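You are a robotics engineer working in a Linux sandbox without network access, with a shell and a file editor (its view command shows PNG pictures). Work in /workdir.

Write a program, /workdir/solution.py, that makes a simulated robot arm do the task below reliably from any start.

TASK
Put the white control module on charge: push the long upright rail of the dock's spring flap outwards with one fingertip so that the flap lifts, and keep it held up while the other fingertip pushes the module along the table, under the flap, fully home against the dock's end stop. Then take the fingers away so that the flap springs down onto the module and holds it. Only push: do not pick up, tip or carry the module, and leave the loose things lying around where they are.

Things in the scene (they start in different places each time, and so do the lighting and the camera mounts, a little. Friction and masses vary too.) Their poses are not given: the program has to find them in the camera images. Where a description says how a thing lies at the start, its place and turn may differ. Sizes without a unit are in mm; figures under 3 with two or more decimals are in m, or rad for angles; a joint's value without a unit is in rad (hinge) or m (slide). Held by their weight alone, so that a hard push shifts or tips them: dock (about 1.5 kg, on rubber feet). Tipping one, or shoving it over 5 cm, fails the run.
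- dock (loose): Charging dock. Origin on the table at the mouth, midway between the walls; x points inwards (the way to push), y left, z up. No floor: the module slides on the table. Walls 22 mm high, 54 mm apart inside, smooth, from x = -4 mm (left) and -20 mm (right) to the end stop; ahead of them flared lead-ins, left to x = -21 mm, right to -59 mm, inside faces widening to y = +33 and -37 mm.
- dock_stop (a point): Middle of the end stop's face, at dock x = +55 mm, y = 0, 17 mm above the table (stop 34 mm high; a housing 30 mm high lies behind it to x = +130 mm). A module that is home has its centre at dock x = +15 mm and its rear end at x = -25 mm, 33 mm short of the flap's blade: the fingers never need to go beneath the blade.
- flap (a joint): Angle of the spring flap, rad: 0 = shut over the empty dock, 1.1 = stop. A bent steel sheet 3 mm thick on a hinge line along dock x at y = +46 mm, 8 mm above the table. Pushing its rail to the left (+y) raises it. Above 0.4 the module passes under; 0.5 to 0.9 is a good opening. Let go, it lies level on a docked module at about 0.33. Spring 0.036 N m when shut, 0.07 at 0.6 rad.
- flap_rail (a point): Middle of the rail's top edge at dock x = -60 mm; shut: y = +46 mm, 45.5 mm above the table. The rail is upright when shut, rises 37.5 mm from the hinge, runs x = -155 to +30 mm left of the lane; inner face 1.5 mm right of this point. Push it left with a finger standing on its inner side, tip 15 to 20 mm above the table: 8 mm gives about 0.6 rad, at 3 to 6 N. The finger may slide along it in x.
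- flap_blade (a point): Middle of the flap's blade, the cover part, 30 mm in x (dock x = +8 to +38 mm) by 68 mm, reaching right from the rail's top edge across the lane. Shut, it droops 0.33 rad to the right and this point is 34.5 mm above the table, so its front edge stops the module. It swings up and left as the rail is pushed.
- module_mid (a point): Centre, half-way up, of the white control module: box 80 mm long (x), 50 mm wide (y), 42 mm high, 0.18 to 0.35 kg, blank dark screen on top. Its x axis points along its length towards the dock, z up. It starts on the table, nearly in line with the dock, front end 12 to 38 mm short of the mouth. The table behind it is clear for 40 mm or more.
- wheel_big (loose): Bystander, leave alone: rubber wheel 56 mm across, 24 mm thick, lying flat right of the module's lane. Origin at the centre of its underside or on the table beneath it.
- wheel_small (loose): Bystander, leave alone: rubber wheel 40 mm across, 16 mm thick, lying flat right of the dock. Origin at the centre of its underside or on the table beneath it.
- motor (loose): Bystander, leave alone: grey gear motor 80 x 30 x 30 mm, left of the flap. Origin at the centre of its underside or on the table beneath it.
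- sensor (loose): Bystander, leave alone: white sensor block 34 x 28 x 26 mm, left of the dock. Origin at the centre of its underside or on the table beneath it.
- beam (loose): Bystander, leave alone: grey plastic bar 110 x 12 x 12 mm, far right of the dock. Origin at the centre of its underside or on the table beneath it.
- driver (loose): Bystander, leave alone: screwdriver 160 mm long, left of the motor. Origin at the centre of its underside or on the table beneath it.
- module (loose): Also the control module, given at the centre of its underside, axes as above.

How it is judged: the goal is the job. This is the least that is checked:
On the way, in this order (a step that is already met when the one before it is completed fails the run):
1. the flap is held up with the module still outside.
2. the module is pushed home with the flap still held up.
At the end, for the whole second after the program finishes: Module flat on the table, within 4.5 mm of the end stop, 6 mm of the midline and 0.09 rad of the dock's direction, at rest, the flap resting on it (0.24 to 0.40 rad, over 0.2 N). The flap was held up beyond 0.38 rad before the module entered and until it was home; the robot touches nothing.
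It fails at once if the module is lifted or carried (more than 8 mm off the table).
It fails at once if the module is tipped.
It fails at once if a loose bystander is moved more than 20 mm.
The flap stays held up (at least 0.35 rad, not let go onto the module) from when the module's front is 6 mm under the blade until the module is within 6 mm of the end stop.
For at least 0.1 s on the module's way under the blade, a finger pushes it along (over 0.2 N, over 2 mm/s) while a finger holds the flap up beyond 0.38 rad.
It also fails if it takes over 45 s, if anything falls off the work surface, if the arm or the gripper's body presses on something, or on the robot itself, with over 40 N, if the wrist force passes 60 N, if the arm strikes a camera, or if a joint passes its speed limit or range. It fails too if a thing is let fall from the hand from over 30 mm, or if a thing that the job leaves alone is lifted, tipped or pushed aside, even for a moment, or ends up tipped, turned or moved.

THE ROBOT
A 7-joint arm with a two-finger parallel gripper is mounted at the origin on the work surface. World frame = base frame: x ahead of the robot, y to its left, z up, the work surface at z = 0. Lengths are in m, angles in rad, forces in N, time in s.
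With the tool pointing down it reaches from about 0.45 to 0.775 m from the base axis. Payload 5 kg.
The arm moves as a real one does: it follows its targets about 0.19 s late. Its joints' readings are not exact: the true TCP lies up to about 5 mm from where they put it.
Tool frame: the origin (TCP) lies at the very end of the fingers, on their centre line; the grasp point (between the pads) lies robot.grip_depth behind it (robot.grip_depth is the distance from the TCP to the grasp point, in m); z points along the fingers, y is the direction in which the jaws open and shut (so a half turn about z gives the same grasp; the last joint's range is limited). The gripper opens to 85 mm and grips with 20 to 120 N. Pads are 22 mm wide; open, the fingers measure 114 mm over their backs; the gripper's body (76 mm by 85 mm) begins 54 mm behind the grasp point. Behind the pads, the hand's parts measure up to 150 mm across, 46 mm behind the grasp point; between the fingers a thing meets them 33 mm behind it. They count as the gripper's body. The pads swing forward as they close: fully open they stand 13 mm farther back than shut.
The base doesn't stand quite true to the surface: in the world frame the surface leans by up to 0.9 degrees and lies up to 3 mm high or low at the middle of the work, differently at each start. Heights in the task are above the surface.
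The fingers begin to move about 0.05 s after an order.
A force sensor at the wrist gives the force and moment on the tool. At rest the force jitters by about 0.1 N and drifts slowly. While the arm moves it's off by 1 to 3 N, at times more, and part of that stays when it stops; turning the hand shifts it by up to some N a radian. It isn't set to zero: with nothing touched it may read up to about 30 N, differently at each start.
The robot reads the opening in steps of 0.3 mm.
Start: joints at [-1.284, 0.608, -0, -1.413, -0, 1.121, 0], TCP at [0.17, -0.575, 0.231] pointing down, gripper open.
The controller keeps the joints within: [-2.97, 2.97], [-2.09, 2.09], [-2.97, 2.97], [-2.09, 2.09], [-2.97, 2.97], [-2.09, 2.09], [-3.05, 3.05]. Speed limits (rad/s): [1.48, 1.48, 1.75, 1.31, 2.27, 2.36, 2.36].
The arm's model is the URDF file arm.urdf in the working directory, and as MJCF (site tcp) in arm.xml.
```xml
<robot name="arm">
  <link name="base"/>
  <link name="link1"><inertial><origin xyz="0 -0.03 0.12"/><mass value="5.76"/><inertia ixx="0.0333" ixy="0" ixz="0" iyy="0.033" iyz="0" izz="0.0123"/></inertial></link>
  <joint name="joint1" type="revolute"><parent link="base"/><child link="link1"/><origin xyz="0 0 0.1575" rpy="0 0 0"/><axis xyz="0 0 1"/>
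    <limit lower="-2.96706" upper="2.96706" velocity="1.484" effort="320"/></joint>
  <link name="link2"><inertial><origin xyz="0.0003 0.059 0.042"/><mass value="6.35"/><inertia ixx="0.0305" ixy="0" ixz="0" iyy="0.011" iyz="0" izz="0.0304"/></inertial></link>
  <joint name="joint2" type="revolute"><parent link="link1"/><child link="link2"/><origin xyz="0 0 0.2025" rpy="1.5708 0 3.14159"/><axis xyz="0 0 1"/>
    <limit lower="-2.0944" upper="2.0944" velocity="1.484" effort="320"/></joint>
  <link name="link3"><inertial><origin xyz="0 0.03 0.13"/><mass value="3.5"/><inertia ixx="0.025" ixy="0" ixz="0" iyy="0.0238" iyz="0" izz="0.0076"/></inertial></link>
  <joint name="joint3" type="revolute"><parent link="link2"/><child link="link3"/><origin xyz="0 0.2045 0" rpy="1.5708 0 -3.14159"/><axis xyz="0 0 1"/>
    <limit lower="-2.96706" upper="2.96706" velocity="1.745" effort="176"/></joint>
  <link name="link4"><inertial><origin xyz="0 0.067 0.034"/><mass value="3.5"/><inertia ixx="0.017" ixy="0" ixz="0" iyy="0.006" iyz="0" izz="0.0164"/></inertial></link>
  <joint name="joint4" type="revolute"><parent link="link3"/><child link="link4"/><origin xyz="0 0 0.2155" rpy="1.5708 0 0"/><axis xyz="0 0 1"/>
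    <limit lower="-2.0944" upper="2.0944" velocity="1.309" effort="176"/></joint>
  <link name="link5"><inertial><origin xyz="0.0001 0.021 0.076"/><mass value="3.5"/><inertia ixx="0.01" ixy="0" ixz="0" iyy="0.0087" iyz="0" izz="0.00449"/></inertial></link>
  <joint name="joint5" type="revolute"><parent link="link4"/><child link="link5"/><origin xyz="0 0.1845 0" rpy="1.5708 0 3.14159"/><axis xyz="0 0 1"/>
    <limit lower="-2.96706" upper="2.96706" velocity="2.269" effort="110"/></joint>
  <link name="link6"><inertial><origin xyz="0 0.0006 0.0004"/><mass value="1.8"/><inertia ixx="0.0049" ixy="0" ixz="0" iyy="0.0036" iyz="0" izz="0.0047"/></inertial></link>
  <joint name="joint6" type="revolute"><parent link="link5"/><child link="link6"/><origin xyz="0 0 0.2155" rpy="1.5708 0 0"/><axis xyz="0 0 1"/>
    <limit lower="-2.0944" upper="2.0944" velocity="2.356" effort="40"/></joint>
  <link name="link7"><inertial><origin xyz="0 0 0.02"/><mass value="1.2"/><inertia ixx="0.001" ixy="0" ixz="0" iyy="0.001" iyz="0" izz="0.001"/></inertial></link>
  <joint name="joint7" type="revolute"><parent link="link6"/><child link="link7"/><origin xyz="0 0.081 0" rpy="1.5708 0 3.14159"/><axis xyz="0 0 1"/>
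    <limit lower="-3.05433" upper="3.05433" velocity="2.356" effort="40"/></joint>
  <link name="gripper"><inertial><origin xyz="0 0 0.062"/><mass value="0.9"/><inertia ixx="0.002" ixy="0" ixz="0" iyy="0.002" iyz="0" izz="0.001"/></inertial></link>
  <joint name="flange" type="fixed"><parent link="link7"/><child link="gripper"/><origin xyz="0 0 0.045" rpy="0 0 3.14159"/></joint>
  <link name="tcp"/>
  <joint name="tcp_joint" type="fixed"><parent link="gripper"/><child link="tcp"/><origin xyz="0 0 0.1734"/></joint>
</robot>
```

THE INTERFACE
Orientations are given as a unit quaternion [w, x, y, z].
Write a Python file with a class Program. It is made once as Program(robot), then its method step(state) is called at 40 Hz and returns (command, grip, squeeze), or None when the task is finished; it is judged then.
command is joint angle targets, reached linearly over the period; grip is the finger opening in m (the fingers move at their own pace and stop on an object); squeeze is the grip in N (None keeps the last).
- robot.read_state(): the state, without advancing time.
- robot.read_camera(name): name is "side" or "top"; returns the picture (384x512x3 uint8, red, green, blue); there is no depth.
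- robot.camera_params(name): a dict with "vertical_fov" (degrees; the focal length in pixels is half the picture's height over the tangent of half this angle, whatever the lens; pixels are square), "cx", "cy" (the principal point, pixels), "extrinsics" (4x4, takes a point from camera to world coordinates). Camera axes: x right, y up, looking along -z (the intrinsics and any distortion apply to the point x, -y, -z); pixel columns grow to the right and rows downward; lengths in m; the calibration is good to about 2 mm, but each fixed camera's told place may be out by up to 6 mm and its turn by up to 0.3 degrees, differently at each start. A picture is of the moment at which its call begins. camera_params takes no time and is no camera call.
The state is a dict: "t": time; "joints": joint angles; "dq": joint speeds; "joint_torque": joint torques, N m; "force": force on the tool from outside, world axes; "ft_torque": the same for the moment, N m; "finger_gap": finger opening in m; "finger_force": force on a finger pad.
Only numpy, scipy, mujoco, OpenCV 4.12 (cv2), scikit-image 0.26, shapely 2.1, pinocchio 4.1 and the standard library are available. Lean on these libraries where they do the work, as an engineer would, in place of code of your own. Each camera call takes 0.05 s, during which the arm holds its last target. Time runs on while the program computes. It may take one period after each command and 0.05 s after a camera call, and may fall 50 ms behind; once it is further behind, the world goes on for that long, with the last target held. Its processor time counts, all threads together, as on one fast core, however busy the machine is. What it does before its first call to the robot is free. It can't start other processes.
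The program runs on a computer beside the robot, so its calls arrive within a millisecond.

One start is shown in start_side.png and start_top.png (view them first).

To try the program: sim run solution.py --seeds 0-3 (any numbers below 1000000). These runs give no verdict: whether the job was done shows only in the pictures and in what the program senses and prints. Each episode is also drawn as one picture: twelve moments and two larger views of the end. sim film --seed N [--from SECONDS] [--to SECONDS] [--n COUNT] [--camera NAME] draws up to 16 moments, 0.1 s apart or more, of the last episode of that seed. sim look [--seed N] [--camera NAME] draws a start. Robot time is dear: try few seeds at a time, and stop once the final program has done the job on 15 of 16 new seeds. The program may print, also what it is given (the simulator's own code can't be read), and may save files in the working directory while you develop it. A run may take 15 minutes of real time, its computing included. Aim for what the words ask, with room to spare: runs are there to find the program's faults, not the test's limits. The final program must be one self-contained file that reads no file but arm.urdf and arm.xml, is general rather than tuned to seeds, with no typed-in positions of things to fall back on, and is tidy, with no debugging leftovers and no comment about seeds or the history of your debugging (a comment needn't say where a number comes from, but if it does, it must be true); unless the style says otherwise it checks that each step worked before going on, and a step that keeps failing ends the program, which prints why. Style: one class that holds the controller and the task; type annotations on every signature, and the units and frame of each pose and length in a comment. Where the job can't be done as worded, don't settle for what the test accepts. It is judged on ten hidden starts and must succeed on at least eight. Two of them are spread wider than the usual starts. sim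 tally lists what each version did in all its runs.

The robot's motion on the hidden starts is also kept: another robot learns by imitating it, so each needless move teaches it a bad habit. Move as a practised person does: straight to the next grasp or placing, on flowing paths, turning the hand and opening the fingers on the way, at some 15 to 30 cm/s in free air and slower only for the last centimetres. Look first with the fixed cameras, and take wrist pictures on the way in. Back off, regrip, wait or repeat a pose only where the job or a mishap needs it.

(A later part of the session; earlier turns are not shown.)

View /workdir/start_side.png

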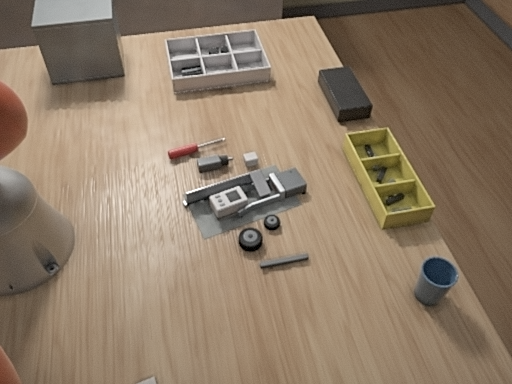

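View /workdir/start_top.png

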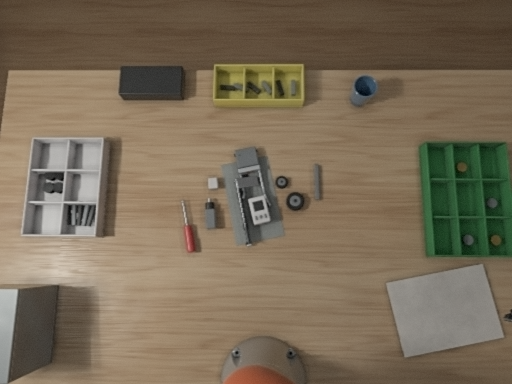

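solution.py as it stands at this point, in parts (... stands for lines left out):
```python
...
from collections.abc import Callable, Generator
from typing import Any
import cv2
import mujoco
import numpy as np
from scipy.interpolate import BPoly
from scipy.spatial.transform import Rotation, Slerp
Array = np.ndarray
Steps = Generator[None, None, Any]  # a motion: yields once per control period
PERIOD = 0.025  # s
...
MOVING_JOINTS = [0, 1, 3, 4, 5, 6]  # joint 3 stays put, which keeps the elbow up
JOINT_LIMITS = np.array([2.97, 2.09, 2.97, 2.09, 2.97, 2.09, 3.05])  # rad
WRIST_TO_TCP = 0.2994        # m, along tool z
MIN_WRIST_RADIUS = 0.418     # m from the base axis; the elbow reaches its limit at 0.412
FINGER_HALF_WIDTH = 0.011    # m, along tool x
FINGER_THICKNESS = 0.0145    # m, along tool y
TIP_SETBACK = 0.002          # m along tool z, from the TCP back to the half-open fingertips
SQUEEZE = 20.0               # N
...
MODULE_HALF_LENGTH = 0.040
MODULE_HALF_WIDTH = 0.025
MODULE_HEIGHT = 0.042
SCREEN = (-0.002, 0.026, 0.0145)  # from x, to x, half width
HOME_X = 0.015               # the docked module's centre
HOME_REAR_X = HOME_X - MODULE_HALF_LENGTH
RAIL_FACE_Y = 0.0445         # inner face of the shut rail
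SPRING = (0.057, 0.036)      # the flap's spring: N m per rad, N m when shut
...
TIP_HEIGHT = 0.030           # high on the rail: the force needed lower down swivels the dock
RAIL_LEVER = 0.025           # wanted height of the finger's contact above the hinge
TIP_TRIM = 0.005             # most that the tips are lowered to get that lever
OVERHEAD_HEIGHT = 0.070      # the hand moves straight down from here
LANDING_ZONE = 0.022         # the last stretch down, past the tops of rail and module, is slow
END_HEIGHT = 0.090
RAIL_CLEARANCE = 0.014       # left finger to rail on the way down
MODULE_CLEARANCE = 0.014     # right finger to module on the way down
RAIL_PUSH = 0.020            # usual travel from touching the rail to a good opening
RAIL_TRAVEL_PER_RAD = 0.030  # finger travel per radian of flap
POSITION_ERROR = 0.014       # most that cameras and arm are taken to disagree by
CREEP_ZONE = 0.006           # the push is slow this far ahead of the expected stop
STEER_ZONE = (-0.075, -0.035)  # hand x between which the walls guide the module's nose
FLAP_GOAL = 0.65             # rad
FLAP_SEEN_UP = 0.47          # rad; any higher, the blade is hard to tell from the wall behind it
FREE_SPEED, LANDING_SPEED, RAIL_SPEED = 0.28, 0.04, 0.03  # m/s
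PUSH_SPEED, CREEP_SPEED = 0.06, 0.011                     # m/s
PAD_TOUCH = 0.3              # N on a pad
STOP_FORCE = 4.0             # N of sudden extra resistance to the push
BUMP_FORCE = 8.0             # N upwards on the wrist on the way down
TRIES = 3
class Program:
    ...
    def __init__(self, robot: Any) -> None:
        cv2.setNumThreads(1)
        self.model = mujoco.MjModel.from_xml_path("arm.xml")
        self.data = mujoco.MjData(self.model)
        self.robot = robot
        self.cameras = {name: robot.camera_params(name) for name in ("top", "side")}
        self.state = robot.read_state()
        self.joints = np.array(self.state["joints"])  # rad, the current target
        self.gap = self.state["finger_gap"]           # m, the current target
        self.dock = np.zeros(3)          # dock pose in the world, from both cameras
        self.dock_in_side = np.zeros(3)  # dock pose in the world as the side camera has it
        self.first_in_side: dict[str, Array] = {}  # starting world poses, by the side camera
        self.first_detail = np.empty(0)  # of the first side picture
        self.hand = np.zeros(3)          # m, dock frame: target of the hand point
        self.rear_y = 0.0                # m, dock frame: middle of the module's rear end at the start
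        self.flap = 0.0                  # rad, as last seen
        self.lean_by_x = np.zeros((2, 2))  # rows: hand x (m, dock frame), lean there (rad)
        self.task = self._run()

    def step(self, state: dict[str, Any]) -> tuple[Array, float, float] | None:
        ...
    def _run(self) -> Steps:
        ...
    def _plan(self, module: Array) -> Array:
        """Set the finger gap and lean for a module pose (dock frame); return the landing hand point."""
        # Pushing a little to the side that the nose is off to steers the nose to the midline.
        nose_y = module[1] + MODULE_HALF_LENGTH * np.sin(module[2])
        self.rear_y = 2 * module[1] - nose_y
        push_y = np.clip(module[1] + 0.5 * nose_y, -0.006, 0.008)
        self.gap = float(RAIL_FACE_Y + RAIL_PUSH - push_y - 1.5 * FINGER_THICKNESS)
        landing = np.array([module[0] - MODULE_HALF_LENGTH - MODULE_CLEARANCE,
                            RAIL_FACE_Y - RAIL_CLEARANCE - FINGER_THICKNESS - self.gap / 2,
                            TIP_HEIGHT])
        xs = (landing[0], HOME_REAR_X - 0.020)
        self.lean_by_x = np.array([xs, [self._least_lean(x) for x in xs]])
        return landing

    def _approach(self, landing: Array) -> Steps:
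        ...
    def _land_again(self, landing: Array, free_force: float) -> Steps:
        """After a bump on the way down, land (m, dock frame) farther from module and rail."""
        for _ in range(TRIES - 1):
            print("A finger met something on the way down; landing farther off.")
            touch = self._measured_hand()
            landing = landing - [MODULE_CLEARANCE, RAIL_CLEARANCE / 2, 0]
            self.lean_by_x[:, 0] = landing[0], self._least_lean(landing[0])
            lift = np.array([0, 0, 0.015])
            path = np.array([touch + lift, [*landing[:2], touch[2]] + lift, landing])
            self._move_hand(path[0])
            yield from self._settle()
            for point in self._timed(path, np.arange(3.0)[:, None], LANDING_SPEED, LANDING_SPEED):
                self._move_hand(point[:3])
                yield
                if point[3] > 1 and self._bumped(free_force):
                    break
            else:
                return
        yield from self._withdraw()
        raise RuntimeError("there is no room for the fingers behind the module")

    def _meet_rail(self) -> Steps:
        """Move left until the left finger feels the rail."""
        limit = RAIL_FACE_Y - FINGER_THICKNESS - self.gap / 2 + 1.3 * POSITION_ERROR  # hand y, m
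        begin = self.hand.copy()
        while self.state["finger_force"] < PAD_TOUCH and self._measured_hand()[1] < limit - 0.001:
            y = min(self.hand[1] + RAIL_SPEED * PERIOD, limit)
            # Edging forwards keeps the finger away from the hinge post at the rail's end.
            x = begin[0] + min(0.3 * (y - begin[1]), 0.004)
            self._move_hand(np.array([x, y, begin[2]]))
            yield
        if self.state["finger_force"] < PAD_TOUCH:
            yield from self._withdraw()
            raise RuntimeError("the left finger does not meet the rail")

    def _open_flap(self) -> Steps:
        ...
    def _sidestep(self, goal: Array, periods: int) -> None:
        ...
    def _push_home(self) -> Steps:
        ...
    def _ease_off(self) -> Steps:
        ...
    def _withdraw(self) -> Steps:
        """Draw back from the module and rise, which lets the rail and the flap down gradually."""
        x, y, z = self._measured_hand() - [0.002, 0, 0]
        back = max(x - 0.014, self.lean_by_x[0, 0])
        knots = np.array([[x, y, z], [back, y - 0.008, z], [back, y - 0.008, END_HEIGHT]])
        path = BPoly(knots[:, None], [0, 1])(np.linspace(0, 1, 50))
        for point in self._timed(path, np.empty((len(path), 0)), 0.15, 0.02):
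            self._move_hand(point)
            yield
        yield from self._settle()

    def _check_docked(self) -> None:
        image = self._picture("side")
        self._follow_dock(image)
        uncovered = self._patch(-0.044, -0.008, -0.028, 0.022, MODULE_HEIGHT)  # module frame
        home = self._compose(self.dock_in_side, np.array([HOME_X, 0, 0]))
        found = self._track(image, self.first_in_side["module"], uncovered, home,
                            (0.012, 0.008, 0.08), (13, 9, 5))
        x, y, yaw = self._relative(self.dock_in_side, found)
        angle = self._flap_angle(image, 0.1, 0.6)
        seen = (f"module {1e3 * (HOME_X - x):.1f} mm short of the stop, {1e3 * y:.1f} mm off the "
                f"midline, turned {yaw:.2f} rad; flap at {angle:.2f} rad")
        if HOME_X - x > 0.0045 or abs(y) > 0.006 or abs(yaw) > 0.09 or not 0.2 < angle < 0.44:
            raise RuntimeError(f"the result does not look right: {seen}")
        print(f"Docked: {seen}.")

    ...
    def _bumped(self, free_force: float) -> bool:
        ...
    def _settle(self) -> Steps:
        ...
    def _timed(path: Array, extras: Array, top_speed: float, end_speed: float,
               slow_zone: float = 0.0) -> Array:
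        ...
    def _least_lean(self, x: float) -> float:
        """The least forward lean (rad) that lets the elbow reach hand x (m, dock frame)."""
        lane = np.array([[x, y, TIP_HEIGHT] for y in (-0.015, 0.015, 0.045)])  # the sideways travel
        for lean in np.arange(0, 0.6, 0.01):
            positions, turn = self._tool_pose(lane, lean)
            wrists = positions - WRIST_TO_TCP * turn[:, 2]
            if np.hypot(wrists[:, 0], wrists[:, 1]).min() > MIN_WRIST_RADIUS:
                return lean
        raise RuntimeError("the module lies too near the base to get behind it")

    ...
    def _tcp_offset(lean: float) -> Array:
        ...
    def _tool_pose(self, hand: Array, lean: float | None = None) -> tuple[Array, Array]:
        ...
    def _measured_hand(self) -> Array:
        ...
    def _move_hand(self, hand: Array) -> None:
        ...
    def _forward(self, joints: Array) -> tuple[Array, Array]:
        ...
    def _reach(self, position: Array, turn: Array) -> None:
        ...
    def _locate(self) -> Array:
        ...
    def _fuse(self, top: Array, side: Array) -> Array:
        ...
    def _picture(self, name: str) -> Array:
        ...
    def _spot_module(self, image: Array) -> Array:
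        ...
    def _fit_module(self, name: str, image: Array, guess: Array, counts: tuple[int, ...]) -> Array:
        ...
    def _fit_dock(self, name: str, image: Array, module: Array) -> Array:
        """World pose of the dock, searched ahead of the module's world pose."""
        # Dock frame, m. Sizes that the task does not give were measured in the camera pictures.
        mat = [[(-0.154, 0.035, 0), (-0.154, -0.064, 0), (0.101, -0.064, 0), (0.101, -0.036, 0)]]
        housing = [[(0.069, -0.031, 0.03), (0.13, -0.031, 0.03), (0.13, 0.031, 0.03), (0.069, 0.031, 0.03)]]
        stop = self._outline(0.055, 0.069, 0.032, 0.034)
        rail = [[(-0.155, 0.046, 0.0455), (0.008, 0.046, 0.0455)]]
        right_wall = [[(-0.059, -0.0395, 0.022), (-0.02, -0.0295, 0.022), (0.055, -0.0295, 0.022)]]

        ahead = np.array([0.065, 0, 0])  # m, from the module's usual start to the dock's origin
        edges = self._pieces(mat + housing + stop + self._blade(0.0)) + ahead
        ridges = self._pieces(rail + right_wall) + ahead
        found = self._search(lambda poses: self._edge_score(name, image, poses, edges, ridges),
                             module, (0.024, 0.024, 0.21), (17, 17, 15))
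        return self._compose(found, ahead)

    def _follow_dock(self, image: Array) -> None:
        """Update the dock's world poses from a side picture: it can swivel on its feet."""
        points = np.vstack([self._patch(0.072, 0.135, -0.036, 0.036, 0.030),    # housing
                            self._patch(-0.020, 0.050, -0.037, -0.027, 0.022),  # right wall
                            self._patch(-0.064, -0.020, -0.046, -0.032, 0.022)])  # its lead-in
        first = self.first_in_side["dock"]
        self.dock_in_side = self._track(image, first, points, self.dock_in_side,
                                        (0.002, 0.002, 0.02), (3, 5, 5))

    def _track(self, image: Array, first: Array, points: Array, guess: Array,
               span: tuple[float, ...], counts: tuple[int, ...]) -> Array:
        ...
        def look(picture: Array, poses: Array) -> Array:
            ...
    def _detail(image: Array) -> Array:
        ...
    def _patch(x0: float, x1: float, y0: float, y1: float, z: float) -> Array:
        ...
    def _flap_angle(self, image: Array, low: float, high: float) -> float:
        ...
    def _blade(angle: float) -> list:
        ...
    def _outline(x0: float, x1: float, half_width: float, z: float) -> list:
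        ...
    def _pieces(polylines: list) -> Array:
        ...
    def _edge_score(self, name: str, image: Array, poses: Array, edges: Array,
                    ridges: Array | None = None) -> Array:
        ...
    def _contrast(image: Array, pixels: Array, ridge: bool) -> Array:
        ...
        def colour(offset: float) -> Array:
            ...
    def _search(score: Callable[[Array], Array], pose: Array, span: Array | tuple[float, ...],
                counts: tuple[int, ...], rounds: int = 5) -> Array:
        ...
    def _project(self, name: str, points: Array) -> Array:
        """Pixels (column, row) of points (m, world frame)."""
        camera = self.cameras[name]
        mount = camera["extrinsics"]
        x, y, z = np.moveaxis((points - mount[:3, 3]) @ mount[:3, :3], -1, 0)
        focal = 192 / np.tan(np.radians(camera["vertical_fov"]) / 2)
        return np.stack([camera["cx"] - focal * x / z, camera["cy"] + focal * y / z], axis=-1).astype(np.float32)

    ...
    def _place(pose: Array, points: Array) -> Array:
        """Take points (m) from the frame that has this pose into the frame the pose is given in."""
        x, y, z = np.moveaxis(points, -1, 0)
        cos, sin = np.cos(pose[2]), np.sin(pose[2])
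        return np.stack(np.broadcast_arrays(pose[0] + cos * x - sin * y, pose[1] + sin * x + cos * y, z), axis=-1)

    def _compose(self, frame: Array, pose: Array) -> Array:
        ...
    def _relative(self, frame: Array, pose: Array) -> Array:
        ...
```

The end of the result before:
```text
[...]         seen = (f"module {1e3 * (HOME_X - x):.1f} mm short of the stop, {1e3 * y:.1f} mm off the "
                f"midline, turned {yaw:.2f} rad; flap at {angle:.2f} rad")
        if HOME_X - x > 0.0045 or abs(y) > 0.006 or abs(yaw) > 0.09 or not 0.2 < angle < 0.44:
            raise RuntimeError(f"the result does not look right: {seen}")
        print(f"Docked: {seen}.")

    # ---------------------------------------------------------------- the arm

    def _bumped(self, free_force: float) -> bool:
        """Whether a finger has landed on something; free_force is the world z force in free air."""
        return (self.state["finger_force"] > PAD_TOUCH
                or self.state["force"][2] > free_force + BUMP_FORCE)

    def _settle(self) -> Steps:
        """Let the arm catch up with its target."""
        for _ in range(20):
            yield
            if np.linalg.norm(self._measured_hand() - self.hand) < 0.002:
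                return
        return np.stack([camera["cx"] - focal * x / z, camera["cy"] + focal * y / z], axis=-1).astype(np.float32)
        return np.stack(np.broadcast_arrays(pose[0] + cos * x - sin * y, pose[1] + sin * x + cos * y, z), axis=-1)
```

```bash
cd /workdir; python - <<'E'
s=open('solution.py').read()
def R(a,b):
    global s
    assert s.count(a)==1,a
    s=s.replace(a,b)
R("""        begin = self.hand.copy()
""","")
R("""            y = min(self.hand[1] + RAIL_SPEED * PERIOD, limit)
            # Edging forwards keeps the finger away from the hinge post at the rail's end.
            x = begin[0] + min(0.3 * (y - begin[1]), 0.004)
            self._move_hand(np.array([x, y, begin[2]]))
""","""            self._sidestep(np.array([self.hand[0], limit, self.hand[2]]), 1)
""")
R("""        return np.stack([camera["cx"] - focal * x / z, camera["cy"] + focal * y / z], axis=-1).astype(np.float32)""","""        column, row = camera["cx"] - focal * x / z, camera["cy"] + focal * y / z
        return np.stack([column, row], axis=-1).astype(np.float32)""")
R("""        return np.stack(np.broadcast_arrays(pose[0] + cos * x - sin * y, pose[1] + sin * x + cos * y, z), axis=-1)""","""        placed = pose[0] + cos * x - sin * y, pose[1] + sin * x + cos * y, z
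        return np.stack(np.broadcast_arrays(*placed), axis=-1)""")
R("""    def _check_docked(self) -> None:
""","""    def _check_docked(self) -> None:
        \"\"\"See in a side picture that the module is home and the flap down on it.\"\"\"
""")
R('''"""Update the dock's world poses from a side picture: it can swivel on its feet."""''','''"""Update the dock's world pose as the side camera has it: it can swivel on its feet."""
        # Dock frame, m.''')
R("""        self.dock = np.zeros(3)          # dock pose in the world, from both cameras""","""        self.dock = np.zeros(3)          # dock pose in the world at the start, from both cameras""")
R("# Dock frame, m. Sizes that the task does not give were measured in the camera pictures.","# Dock frame, m; the mat is the grey sheet that the dock stands on.")
R("""        # Dock frame, m; the mat""","""        # Dock frame, m; the mat""")
R("""        lift = np.array([0, 0, 0.015])""","""        lift = np.array([0, 0, 0.015])  # m""")
R("""        xs = (landing[0], HOME_REAR_X - 0.020)""","""        xs = (landing[0], HOME_REAR_X - 0.020)  # m, dock frame: where the hand lands and leaves""")
R("""        x, y, z = self._measured_hand() - [0.002, 0, 0]""","""        x, y, z = self._measured_hand() - [0.002, 0, 0]  # m, dock frame; unloads the stop at once""")
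R("0.045)])  # the sideways travel","0.045)])  # m, dock frame")
open('solution.py','w').write(s)
E
sim run solution.py --seeds 100-107
```

```text
seed 100: ran (11.1 s, 0.2 s of it while the program computed)
  peaks (forces smoothed over 0.04 s; joint_speed as a share of its limit): {'wrist_N': 9.94, 'joint_speed': 0.38}
  printed:
    Docked: module -0.8 mm short of the stop, -0.8 mm off the midline, turned -0.06 rad; flap at 0.36 rad.
seed 101: ran (10.65 s, 0.2 s of it while the program computed)
  peaks (forces smoothed over 0.04 s; joint_speed as a share of its limit): {'wrist_N': 14.49, 'joint_speed': 0.35}
  printed:
    Docked: module 0.6 mm short of the stop, -1.5 mm off the midline, turned -0.06 rad; flap at 0.36 rad.
seed 102: ran (10.15 s, 0.2 s of it while the program computed)
  peaks (forces smoothed over 0.04 s; joint_speed as a share of its limit): {'wrist_N': 12.21, 'joint_speed': 0.37}
  printed:
    Docked: module -0.1 mm short of the stop, -1.0 mm off the midline, turned -0.03 rad; flap at 0.34 rad.
seed 103: ran (10.4 s, 0.2 s of it while the program computed)
  peaks (forces smoothed over 0.04 s; joint_speed as a share of its limit): {'wrist_N': 14.28, 'joint_speed': 0.39}
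  printed:
    Docked: module 0.1 mm short of the stop, -1.0 mm off the midline, turned -0.03 rad; flap at 0.36 rad.
seed 104: ran (11.37 s, 0.22 s of it while the program computed)
  peaks (forces smoothed over 0.04 s; joint_speed as a share of its limit): {'wrist_N': 8.64, 'joint_speed': 0.37}
  printed:
    Docked: module -0.8 mm short of the stop, -0.8 mm off the midline, turned 0.00 rad; flap at 0.34 rad.
seed 105: ran (10.34 s, 0.19 s of it while the program computed)
  peaks (forces smoothed over 0.04 s; joint_speed as a share of its limit): {'wrist_N': 10.01, 'joint_speed': 0.33}
  printed:
    Docked: module 0.0 mm short of the stop, -0.0 mm off the midline, turned 0.03 rad; flap at 0.36 rad.
seed 106: ran (10.79 s, 0.17 s of it while the program computed)
  peaks (forces smoothed over 0.04 s; joint_speed as a share of its limit): {'wrist_N': 11.46, 'joint_speed': 0.36}
  printed:
    Docked: module 1.2 mm short of the stop, 0.8 mm off the midline, turned -0.00 rad; flap at 0.36 rad.
seed 107: ran (11.02 s, 0.19 s of it while the program computed)
  peaks (forces smoothed over 0.04 s; joint_speed as a share of its limit): {'wrist_N': 9.47, 'joint_speed': 0.36}
  printed:
    Docked: module -1.5 mm short of the stop, -0.2 mm off the midline, turned 0.03 rad; flap at 0.34 rad.
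seed 100 drawn, picture: /workdir/pics/film_53_100.png
seed 101 drawn, picture: /workdir/pics/film_53_101.png
seed 102 drawn, picture: /workdir/pics/film_53_102.png
seed 103 drawn, picture: /workdir/pics/film_53_103.png
seed 104 drawn, picture: /workdir/pics/film_53_104.png
seed 105 drawn, picture: /workdir/pics/film_53_105.png
seed 106 drawn, picture: /workdir/pics/film_53_106.png
seed 107 drawn, picture: /workdir/pics/film_53_107.png
8 run
```

```bash
cd /workdir; sim run solution.py --seeds 108-115 | grep -v drawn; python - <<'E'
import cv2,glob
F=sorted(glob.glob('pics/film_*_1[01][0-9].png'),key=lambda f:f[-7:]);print(len(F))
I=[cv2.imread(f)[675+150:675+400,600+130:600+470] for f in F]
I=[cv2.resize(i,None,fx=1.45,fy=1.45,interpolation=cv2.INTER_CUBIC) for i in I]
cv2.imwrite('z.png',cv2.vconcat([cv2.hconcat(I[i:i+4]) for i in range(0,16,4)]))
E
sim film --seed 103 --from 2 --to 9.5 --n 16 --camera side; sim tally solution.py
```

View /workdir/z.png

View /workdir/pics/film_53_103.png

```text
seed 108: ran (10.43 s, 0.21 s of it while the program computed)
  peaks (forces smoothed over 0.04 s; joint_speed as a share of its limit): {'wrist_N': 11.3, 'joint_speed': 0.37}
  printed:
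    Docked: module 1.5 mm short of the stop, -0.2 mm off the midline, turned -0.02 rad; flap at 0.34 rad.
seed 109: ran (11.18 s, 0.21 s of it while the program computed)
  peaks (forces smoothed over 0.04 s; joint_speed as a share of its limit): {'wrist_N': 12.12, 'joint_speed': 0.38}
  printed:
    Docked: module 0.3 mm short of the stop, -1.5 mm off the midline, turned -0.00 rad; flap at 0.34 rad.
seed 110: ran (10.91 s, 0.21 s of it while the program computed)
  peaks (forces smoothed over 0.04 s; joint_speed as a share of its limit): {'wrist_N': 13.61, 'joint_speed': 0.36}
  printed:
    Docked: module 0.0 mm short of the stop, -1.0 mm off the midline, turned -0.06 rad; flap at 0.36 rad.
seed 111: ran (9.42 s, 0.22 s of it while the program computed)
  peaks (forces smoothed over 0.04 s; joint_speed as a share of its limit): {'wrist_N': 11.01, 'joint_speed': 0.36}
  printed:
    Docked: module 0.6 mm short of the stop, -0.9 mm off the midline, turned -0.00 rad; flap at 0.22 rad.
seed 112: ran (10.88 s, 0.16 s of it while the program computed)
  peaks (forces smoothed over 0.04 s; joint_speed as a share of its limit): {'wrist_N': 9.25, 'joint_speed': 0.35}
  printed:
    Docked: module -0.3 mm short of the stop, -0.9 mm off the midline, turned -0.02 rad; flap at 0.36 rad.
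seed 113: ran (10.24 s, 0.17 s of it while the program computed)
  peaks (forces smoothed over 0.04 s; joint_speed as a share of its limit): {'wrist_N': 11.23, 'joint_speed': 0.38}
  printed:
    Docked: module 0.2 mm short of the stop, -2.5 mm off the midline, turned -0.09 rad; flap at 0.36 rad.
seed 114: ran (10.21 s, 0.16 s of it while the program computed)
  peaks (forces smoothed over 0.04 s; joint_speed as a share of its limit): {'wrist_N': 11.14, 'joint_speed': 0.36}
  printed:
    Docked: module 0.7 mm short of the stop, -1.4 mm off the midline, turned -0.01 rad; flap at 0.36 rad.
seed 115: ran (10.27 s, 0.2 s of it while the program computed)
  peaks (forces smoothed over 0.04 s; joint_speed as a share of its limit): {'wrist_N': 11.17, 'joint_speed': 0.35}
  printed:
    Docked: module -0.3 mm short of the stop, -1.1 mm off the midline, turned -0.01 rad; flap at 0.38 rad.
8 run
16
picture: /workdir/pics/part_0_103.png
versions 1-1: 1 runs
version 2, grab.py: 15 runs, on seeds 1-15; peak wrist force 0 N, highest fall 0 mm, largest shift of a thing to be left alone 0 mm
version 3, e1.py: 2 runs, on seeds 0-1; peak wrist force 14 N, highest fall 0 mm, largest shift of a thing to be left alone 0 mm
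version 4, dbg.py: 4 runs, on seeds 12-15; peak wrist force 17 N, highest fall 0 mm, largest shift of a thing to be left alone 0 mm
version 5, dbg.py: 4 runs, on seeds 12-15; peak wrist force 12 N, highest fall 0 mm, largest shift of a thing to be left alone 0 mm
version 6, dbg.py: 8 runs, on seeds 2-5,12-15; peak wrist force 15 N, highest fall 0 mm, largest shift of a thing to be left alone 0 mm
version 7, d1.py: 4 runs, on seeds 6-9; peak wrist force 12 N, highest fall 0 mm, largest shift of a thing to be left alone 0 mm
version 8, d2.py: 1 runs, on seeds 2; peak wrist force 71 N, highest fall 0 mm, largest shift of a thing to be left alone 0 mm
version 9, d3.py: 1 runs, on seeds 4; peak wrist force 10 N, highest fall 0 mm, largest shift of a thing to be left alone 0 mm
version 10, d1.py: 3 runs, on seeds 3,7,15; peak wrist force 14 N, highest fall 0 mm, largest shift of a thing to be left alone 0 mm
version 11, d2.py: 1 runs, on seeds 2; peak wrist force 46 N, highest fall 0 mm, largest shift of a thing to be left alone 0 mm
version 12, d2.py: 1 runs, on seeds 2; peak wrist force 46 N, highest fall 0 mm, largest shift of a thing to be left alone 0 mm
version 13, solution.py as it stands: 16 runs, on seeds 100-115; peak wrist force 14 N, highest fall 0 mm, largest shift of a thing to be left alone 0 mm
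```

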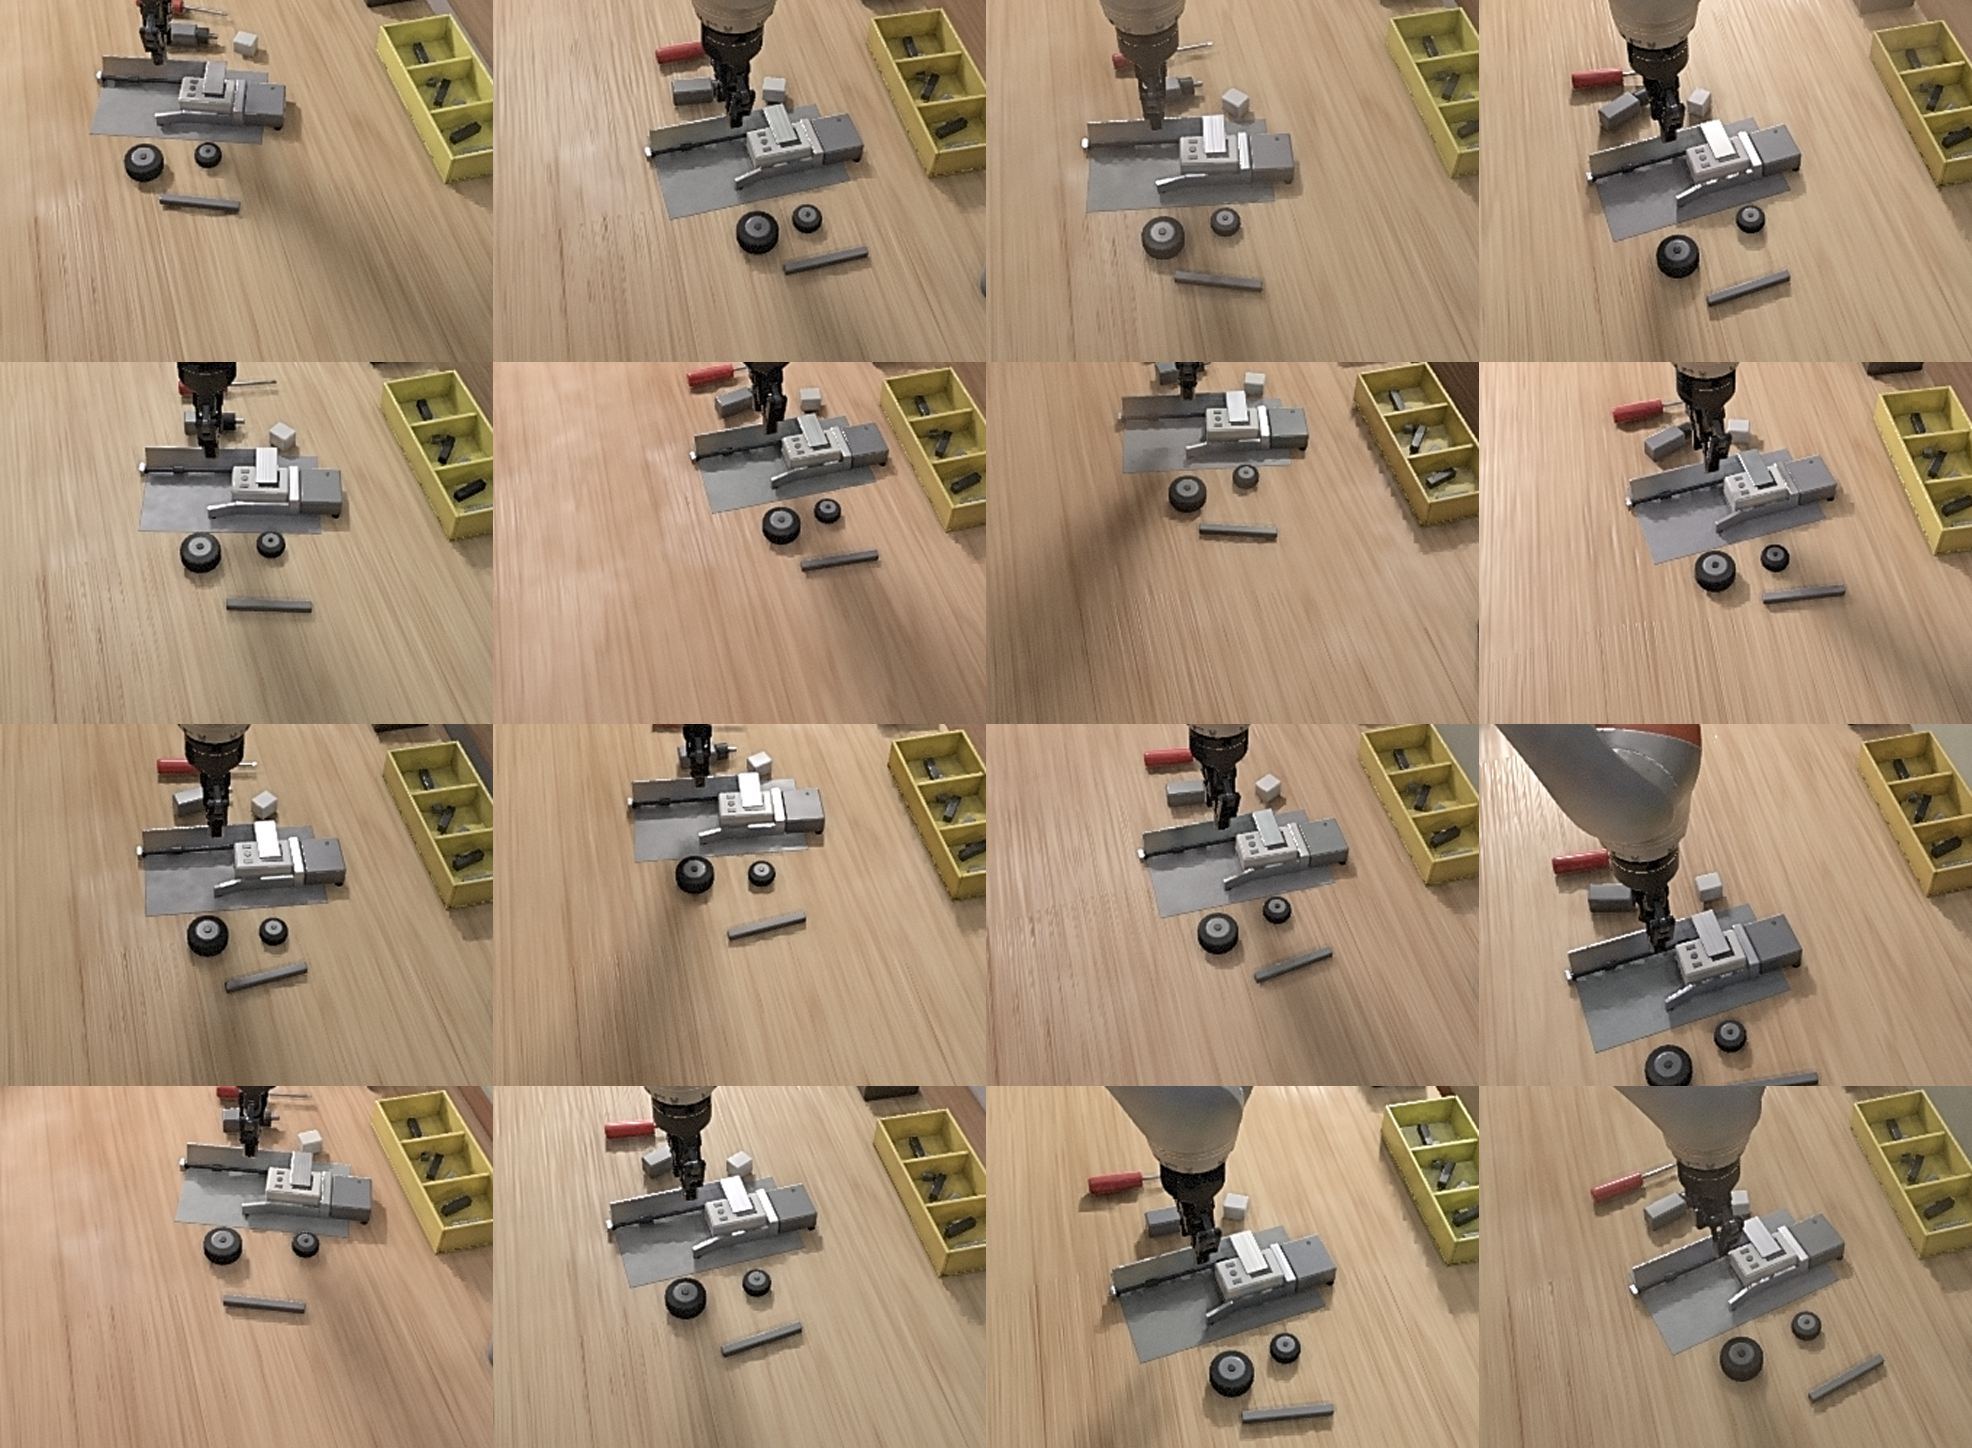

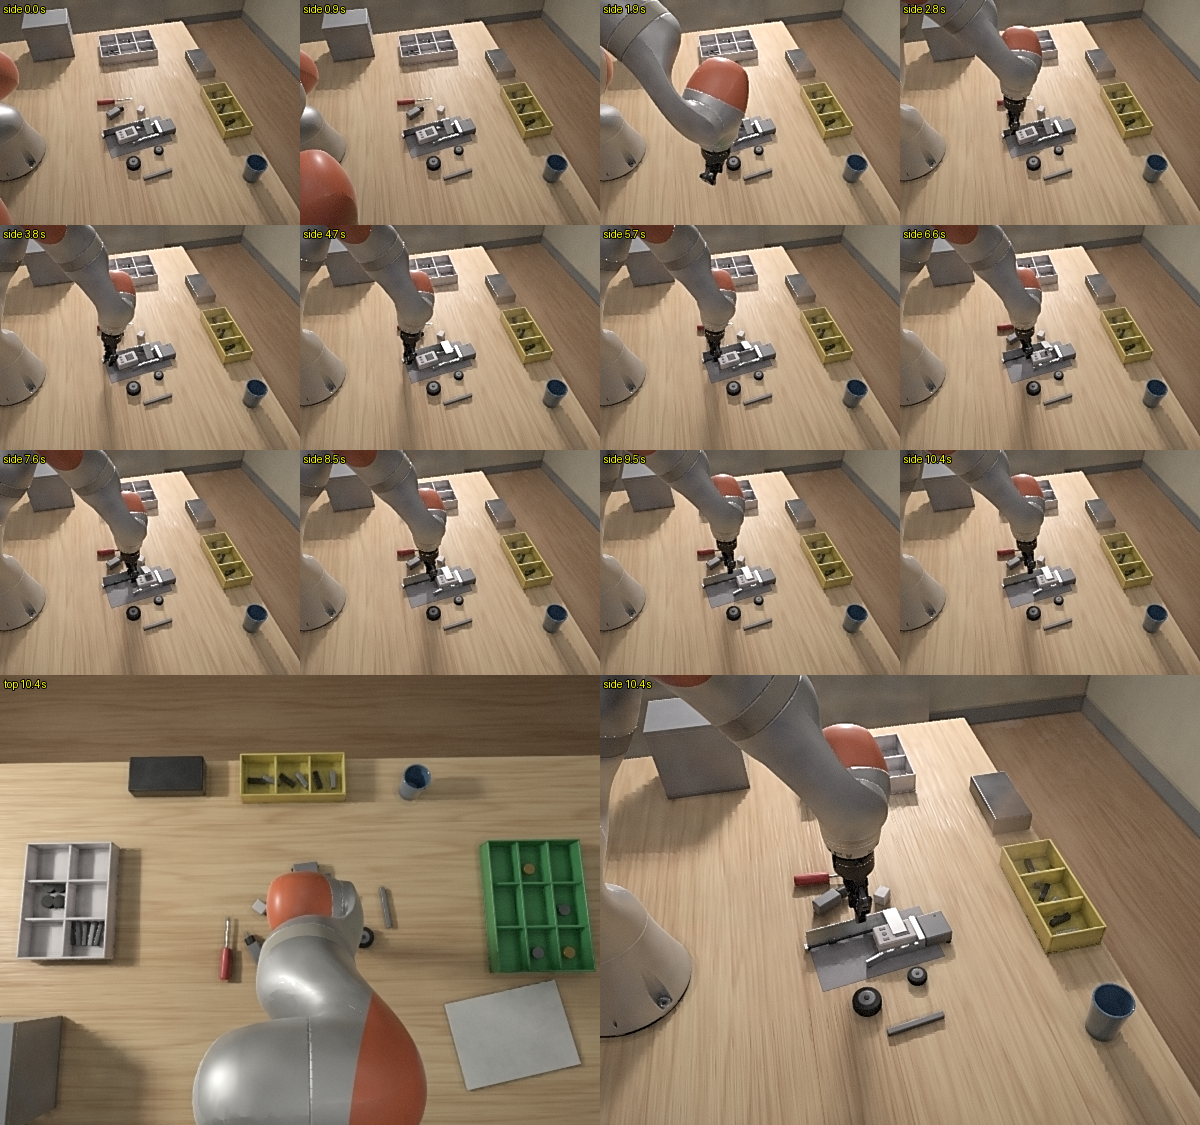

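```bash
cd /workdir; python - <<'E'
import cv2,glob
o=[]
for k,(u,v) in {111:(295,318),113:(300,238),114:(308,285)}.items():
    im=cv2.imread(glob.glob(f'pics/film_*_{k}.png')[0])[675:,600:]
    o.append(cv2.resize(im[v-45:v+45,u-50:u+60],None,fx=6,fy=6,interpolation=cv2.INTER_LANCZOS4))
cv2.imwrite('z.png',cv2.hconcat(o))
E
mkdir -p dev; mv an*.py d[123].py dbg.py e1.py exp1.py grab.py mk.py mont.py off*.py v[01].py m_*.png data dev/; ls
```

View /workdir/z.png

```text
arm.urdf
arm.xml
dev
pics
solution.py
start_side.png
start_top.png
z.png
```

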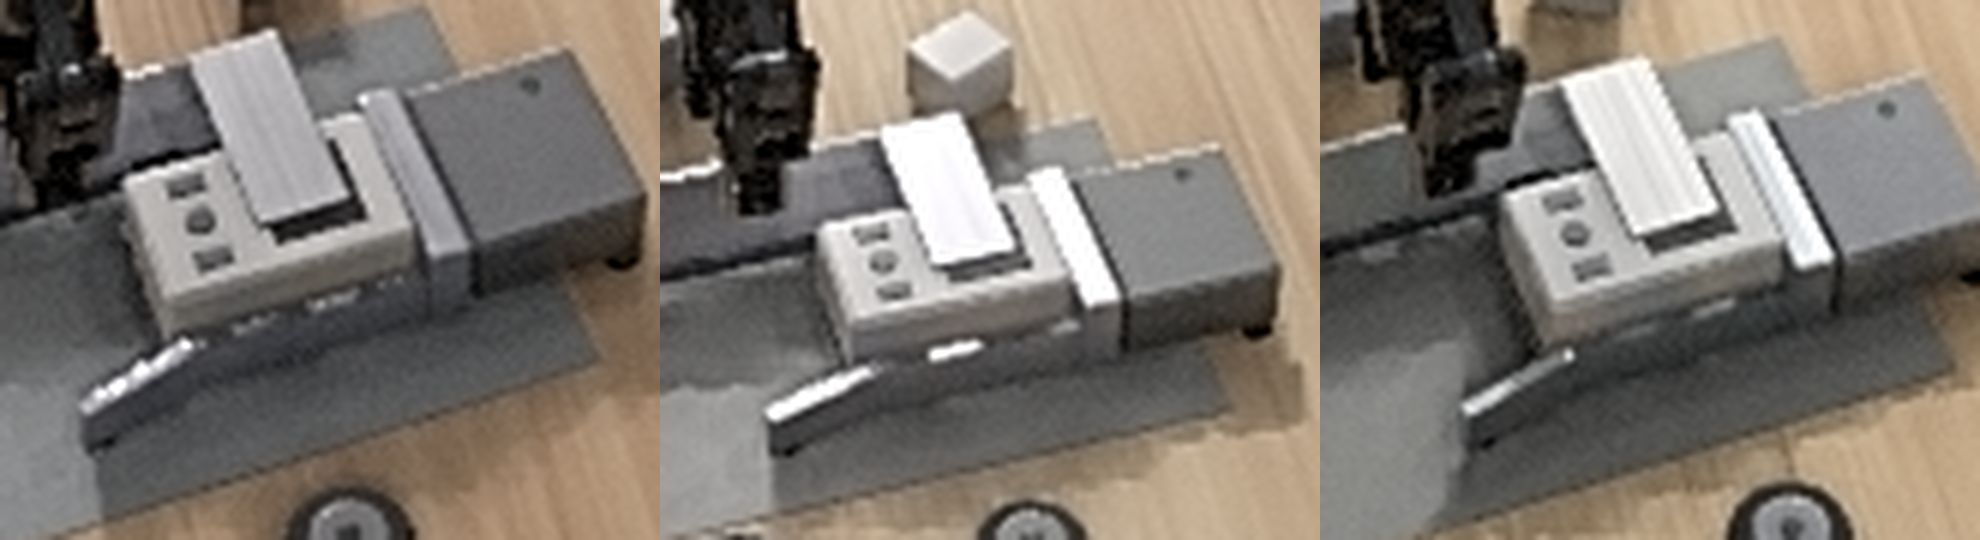

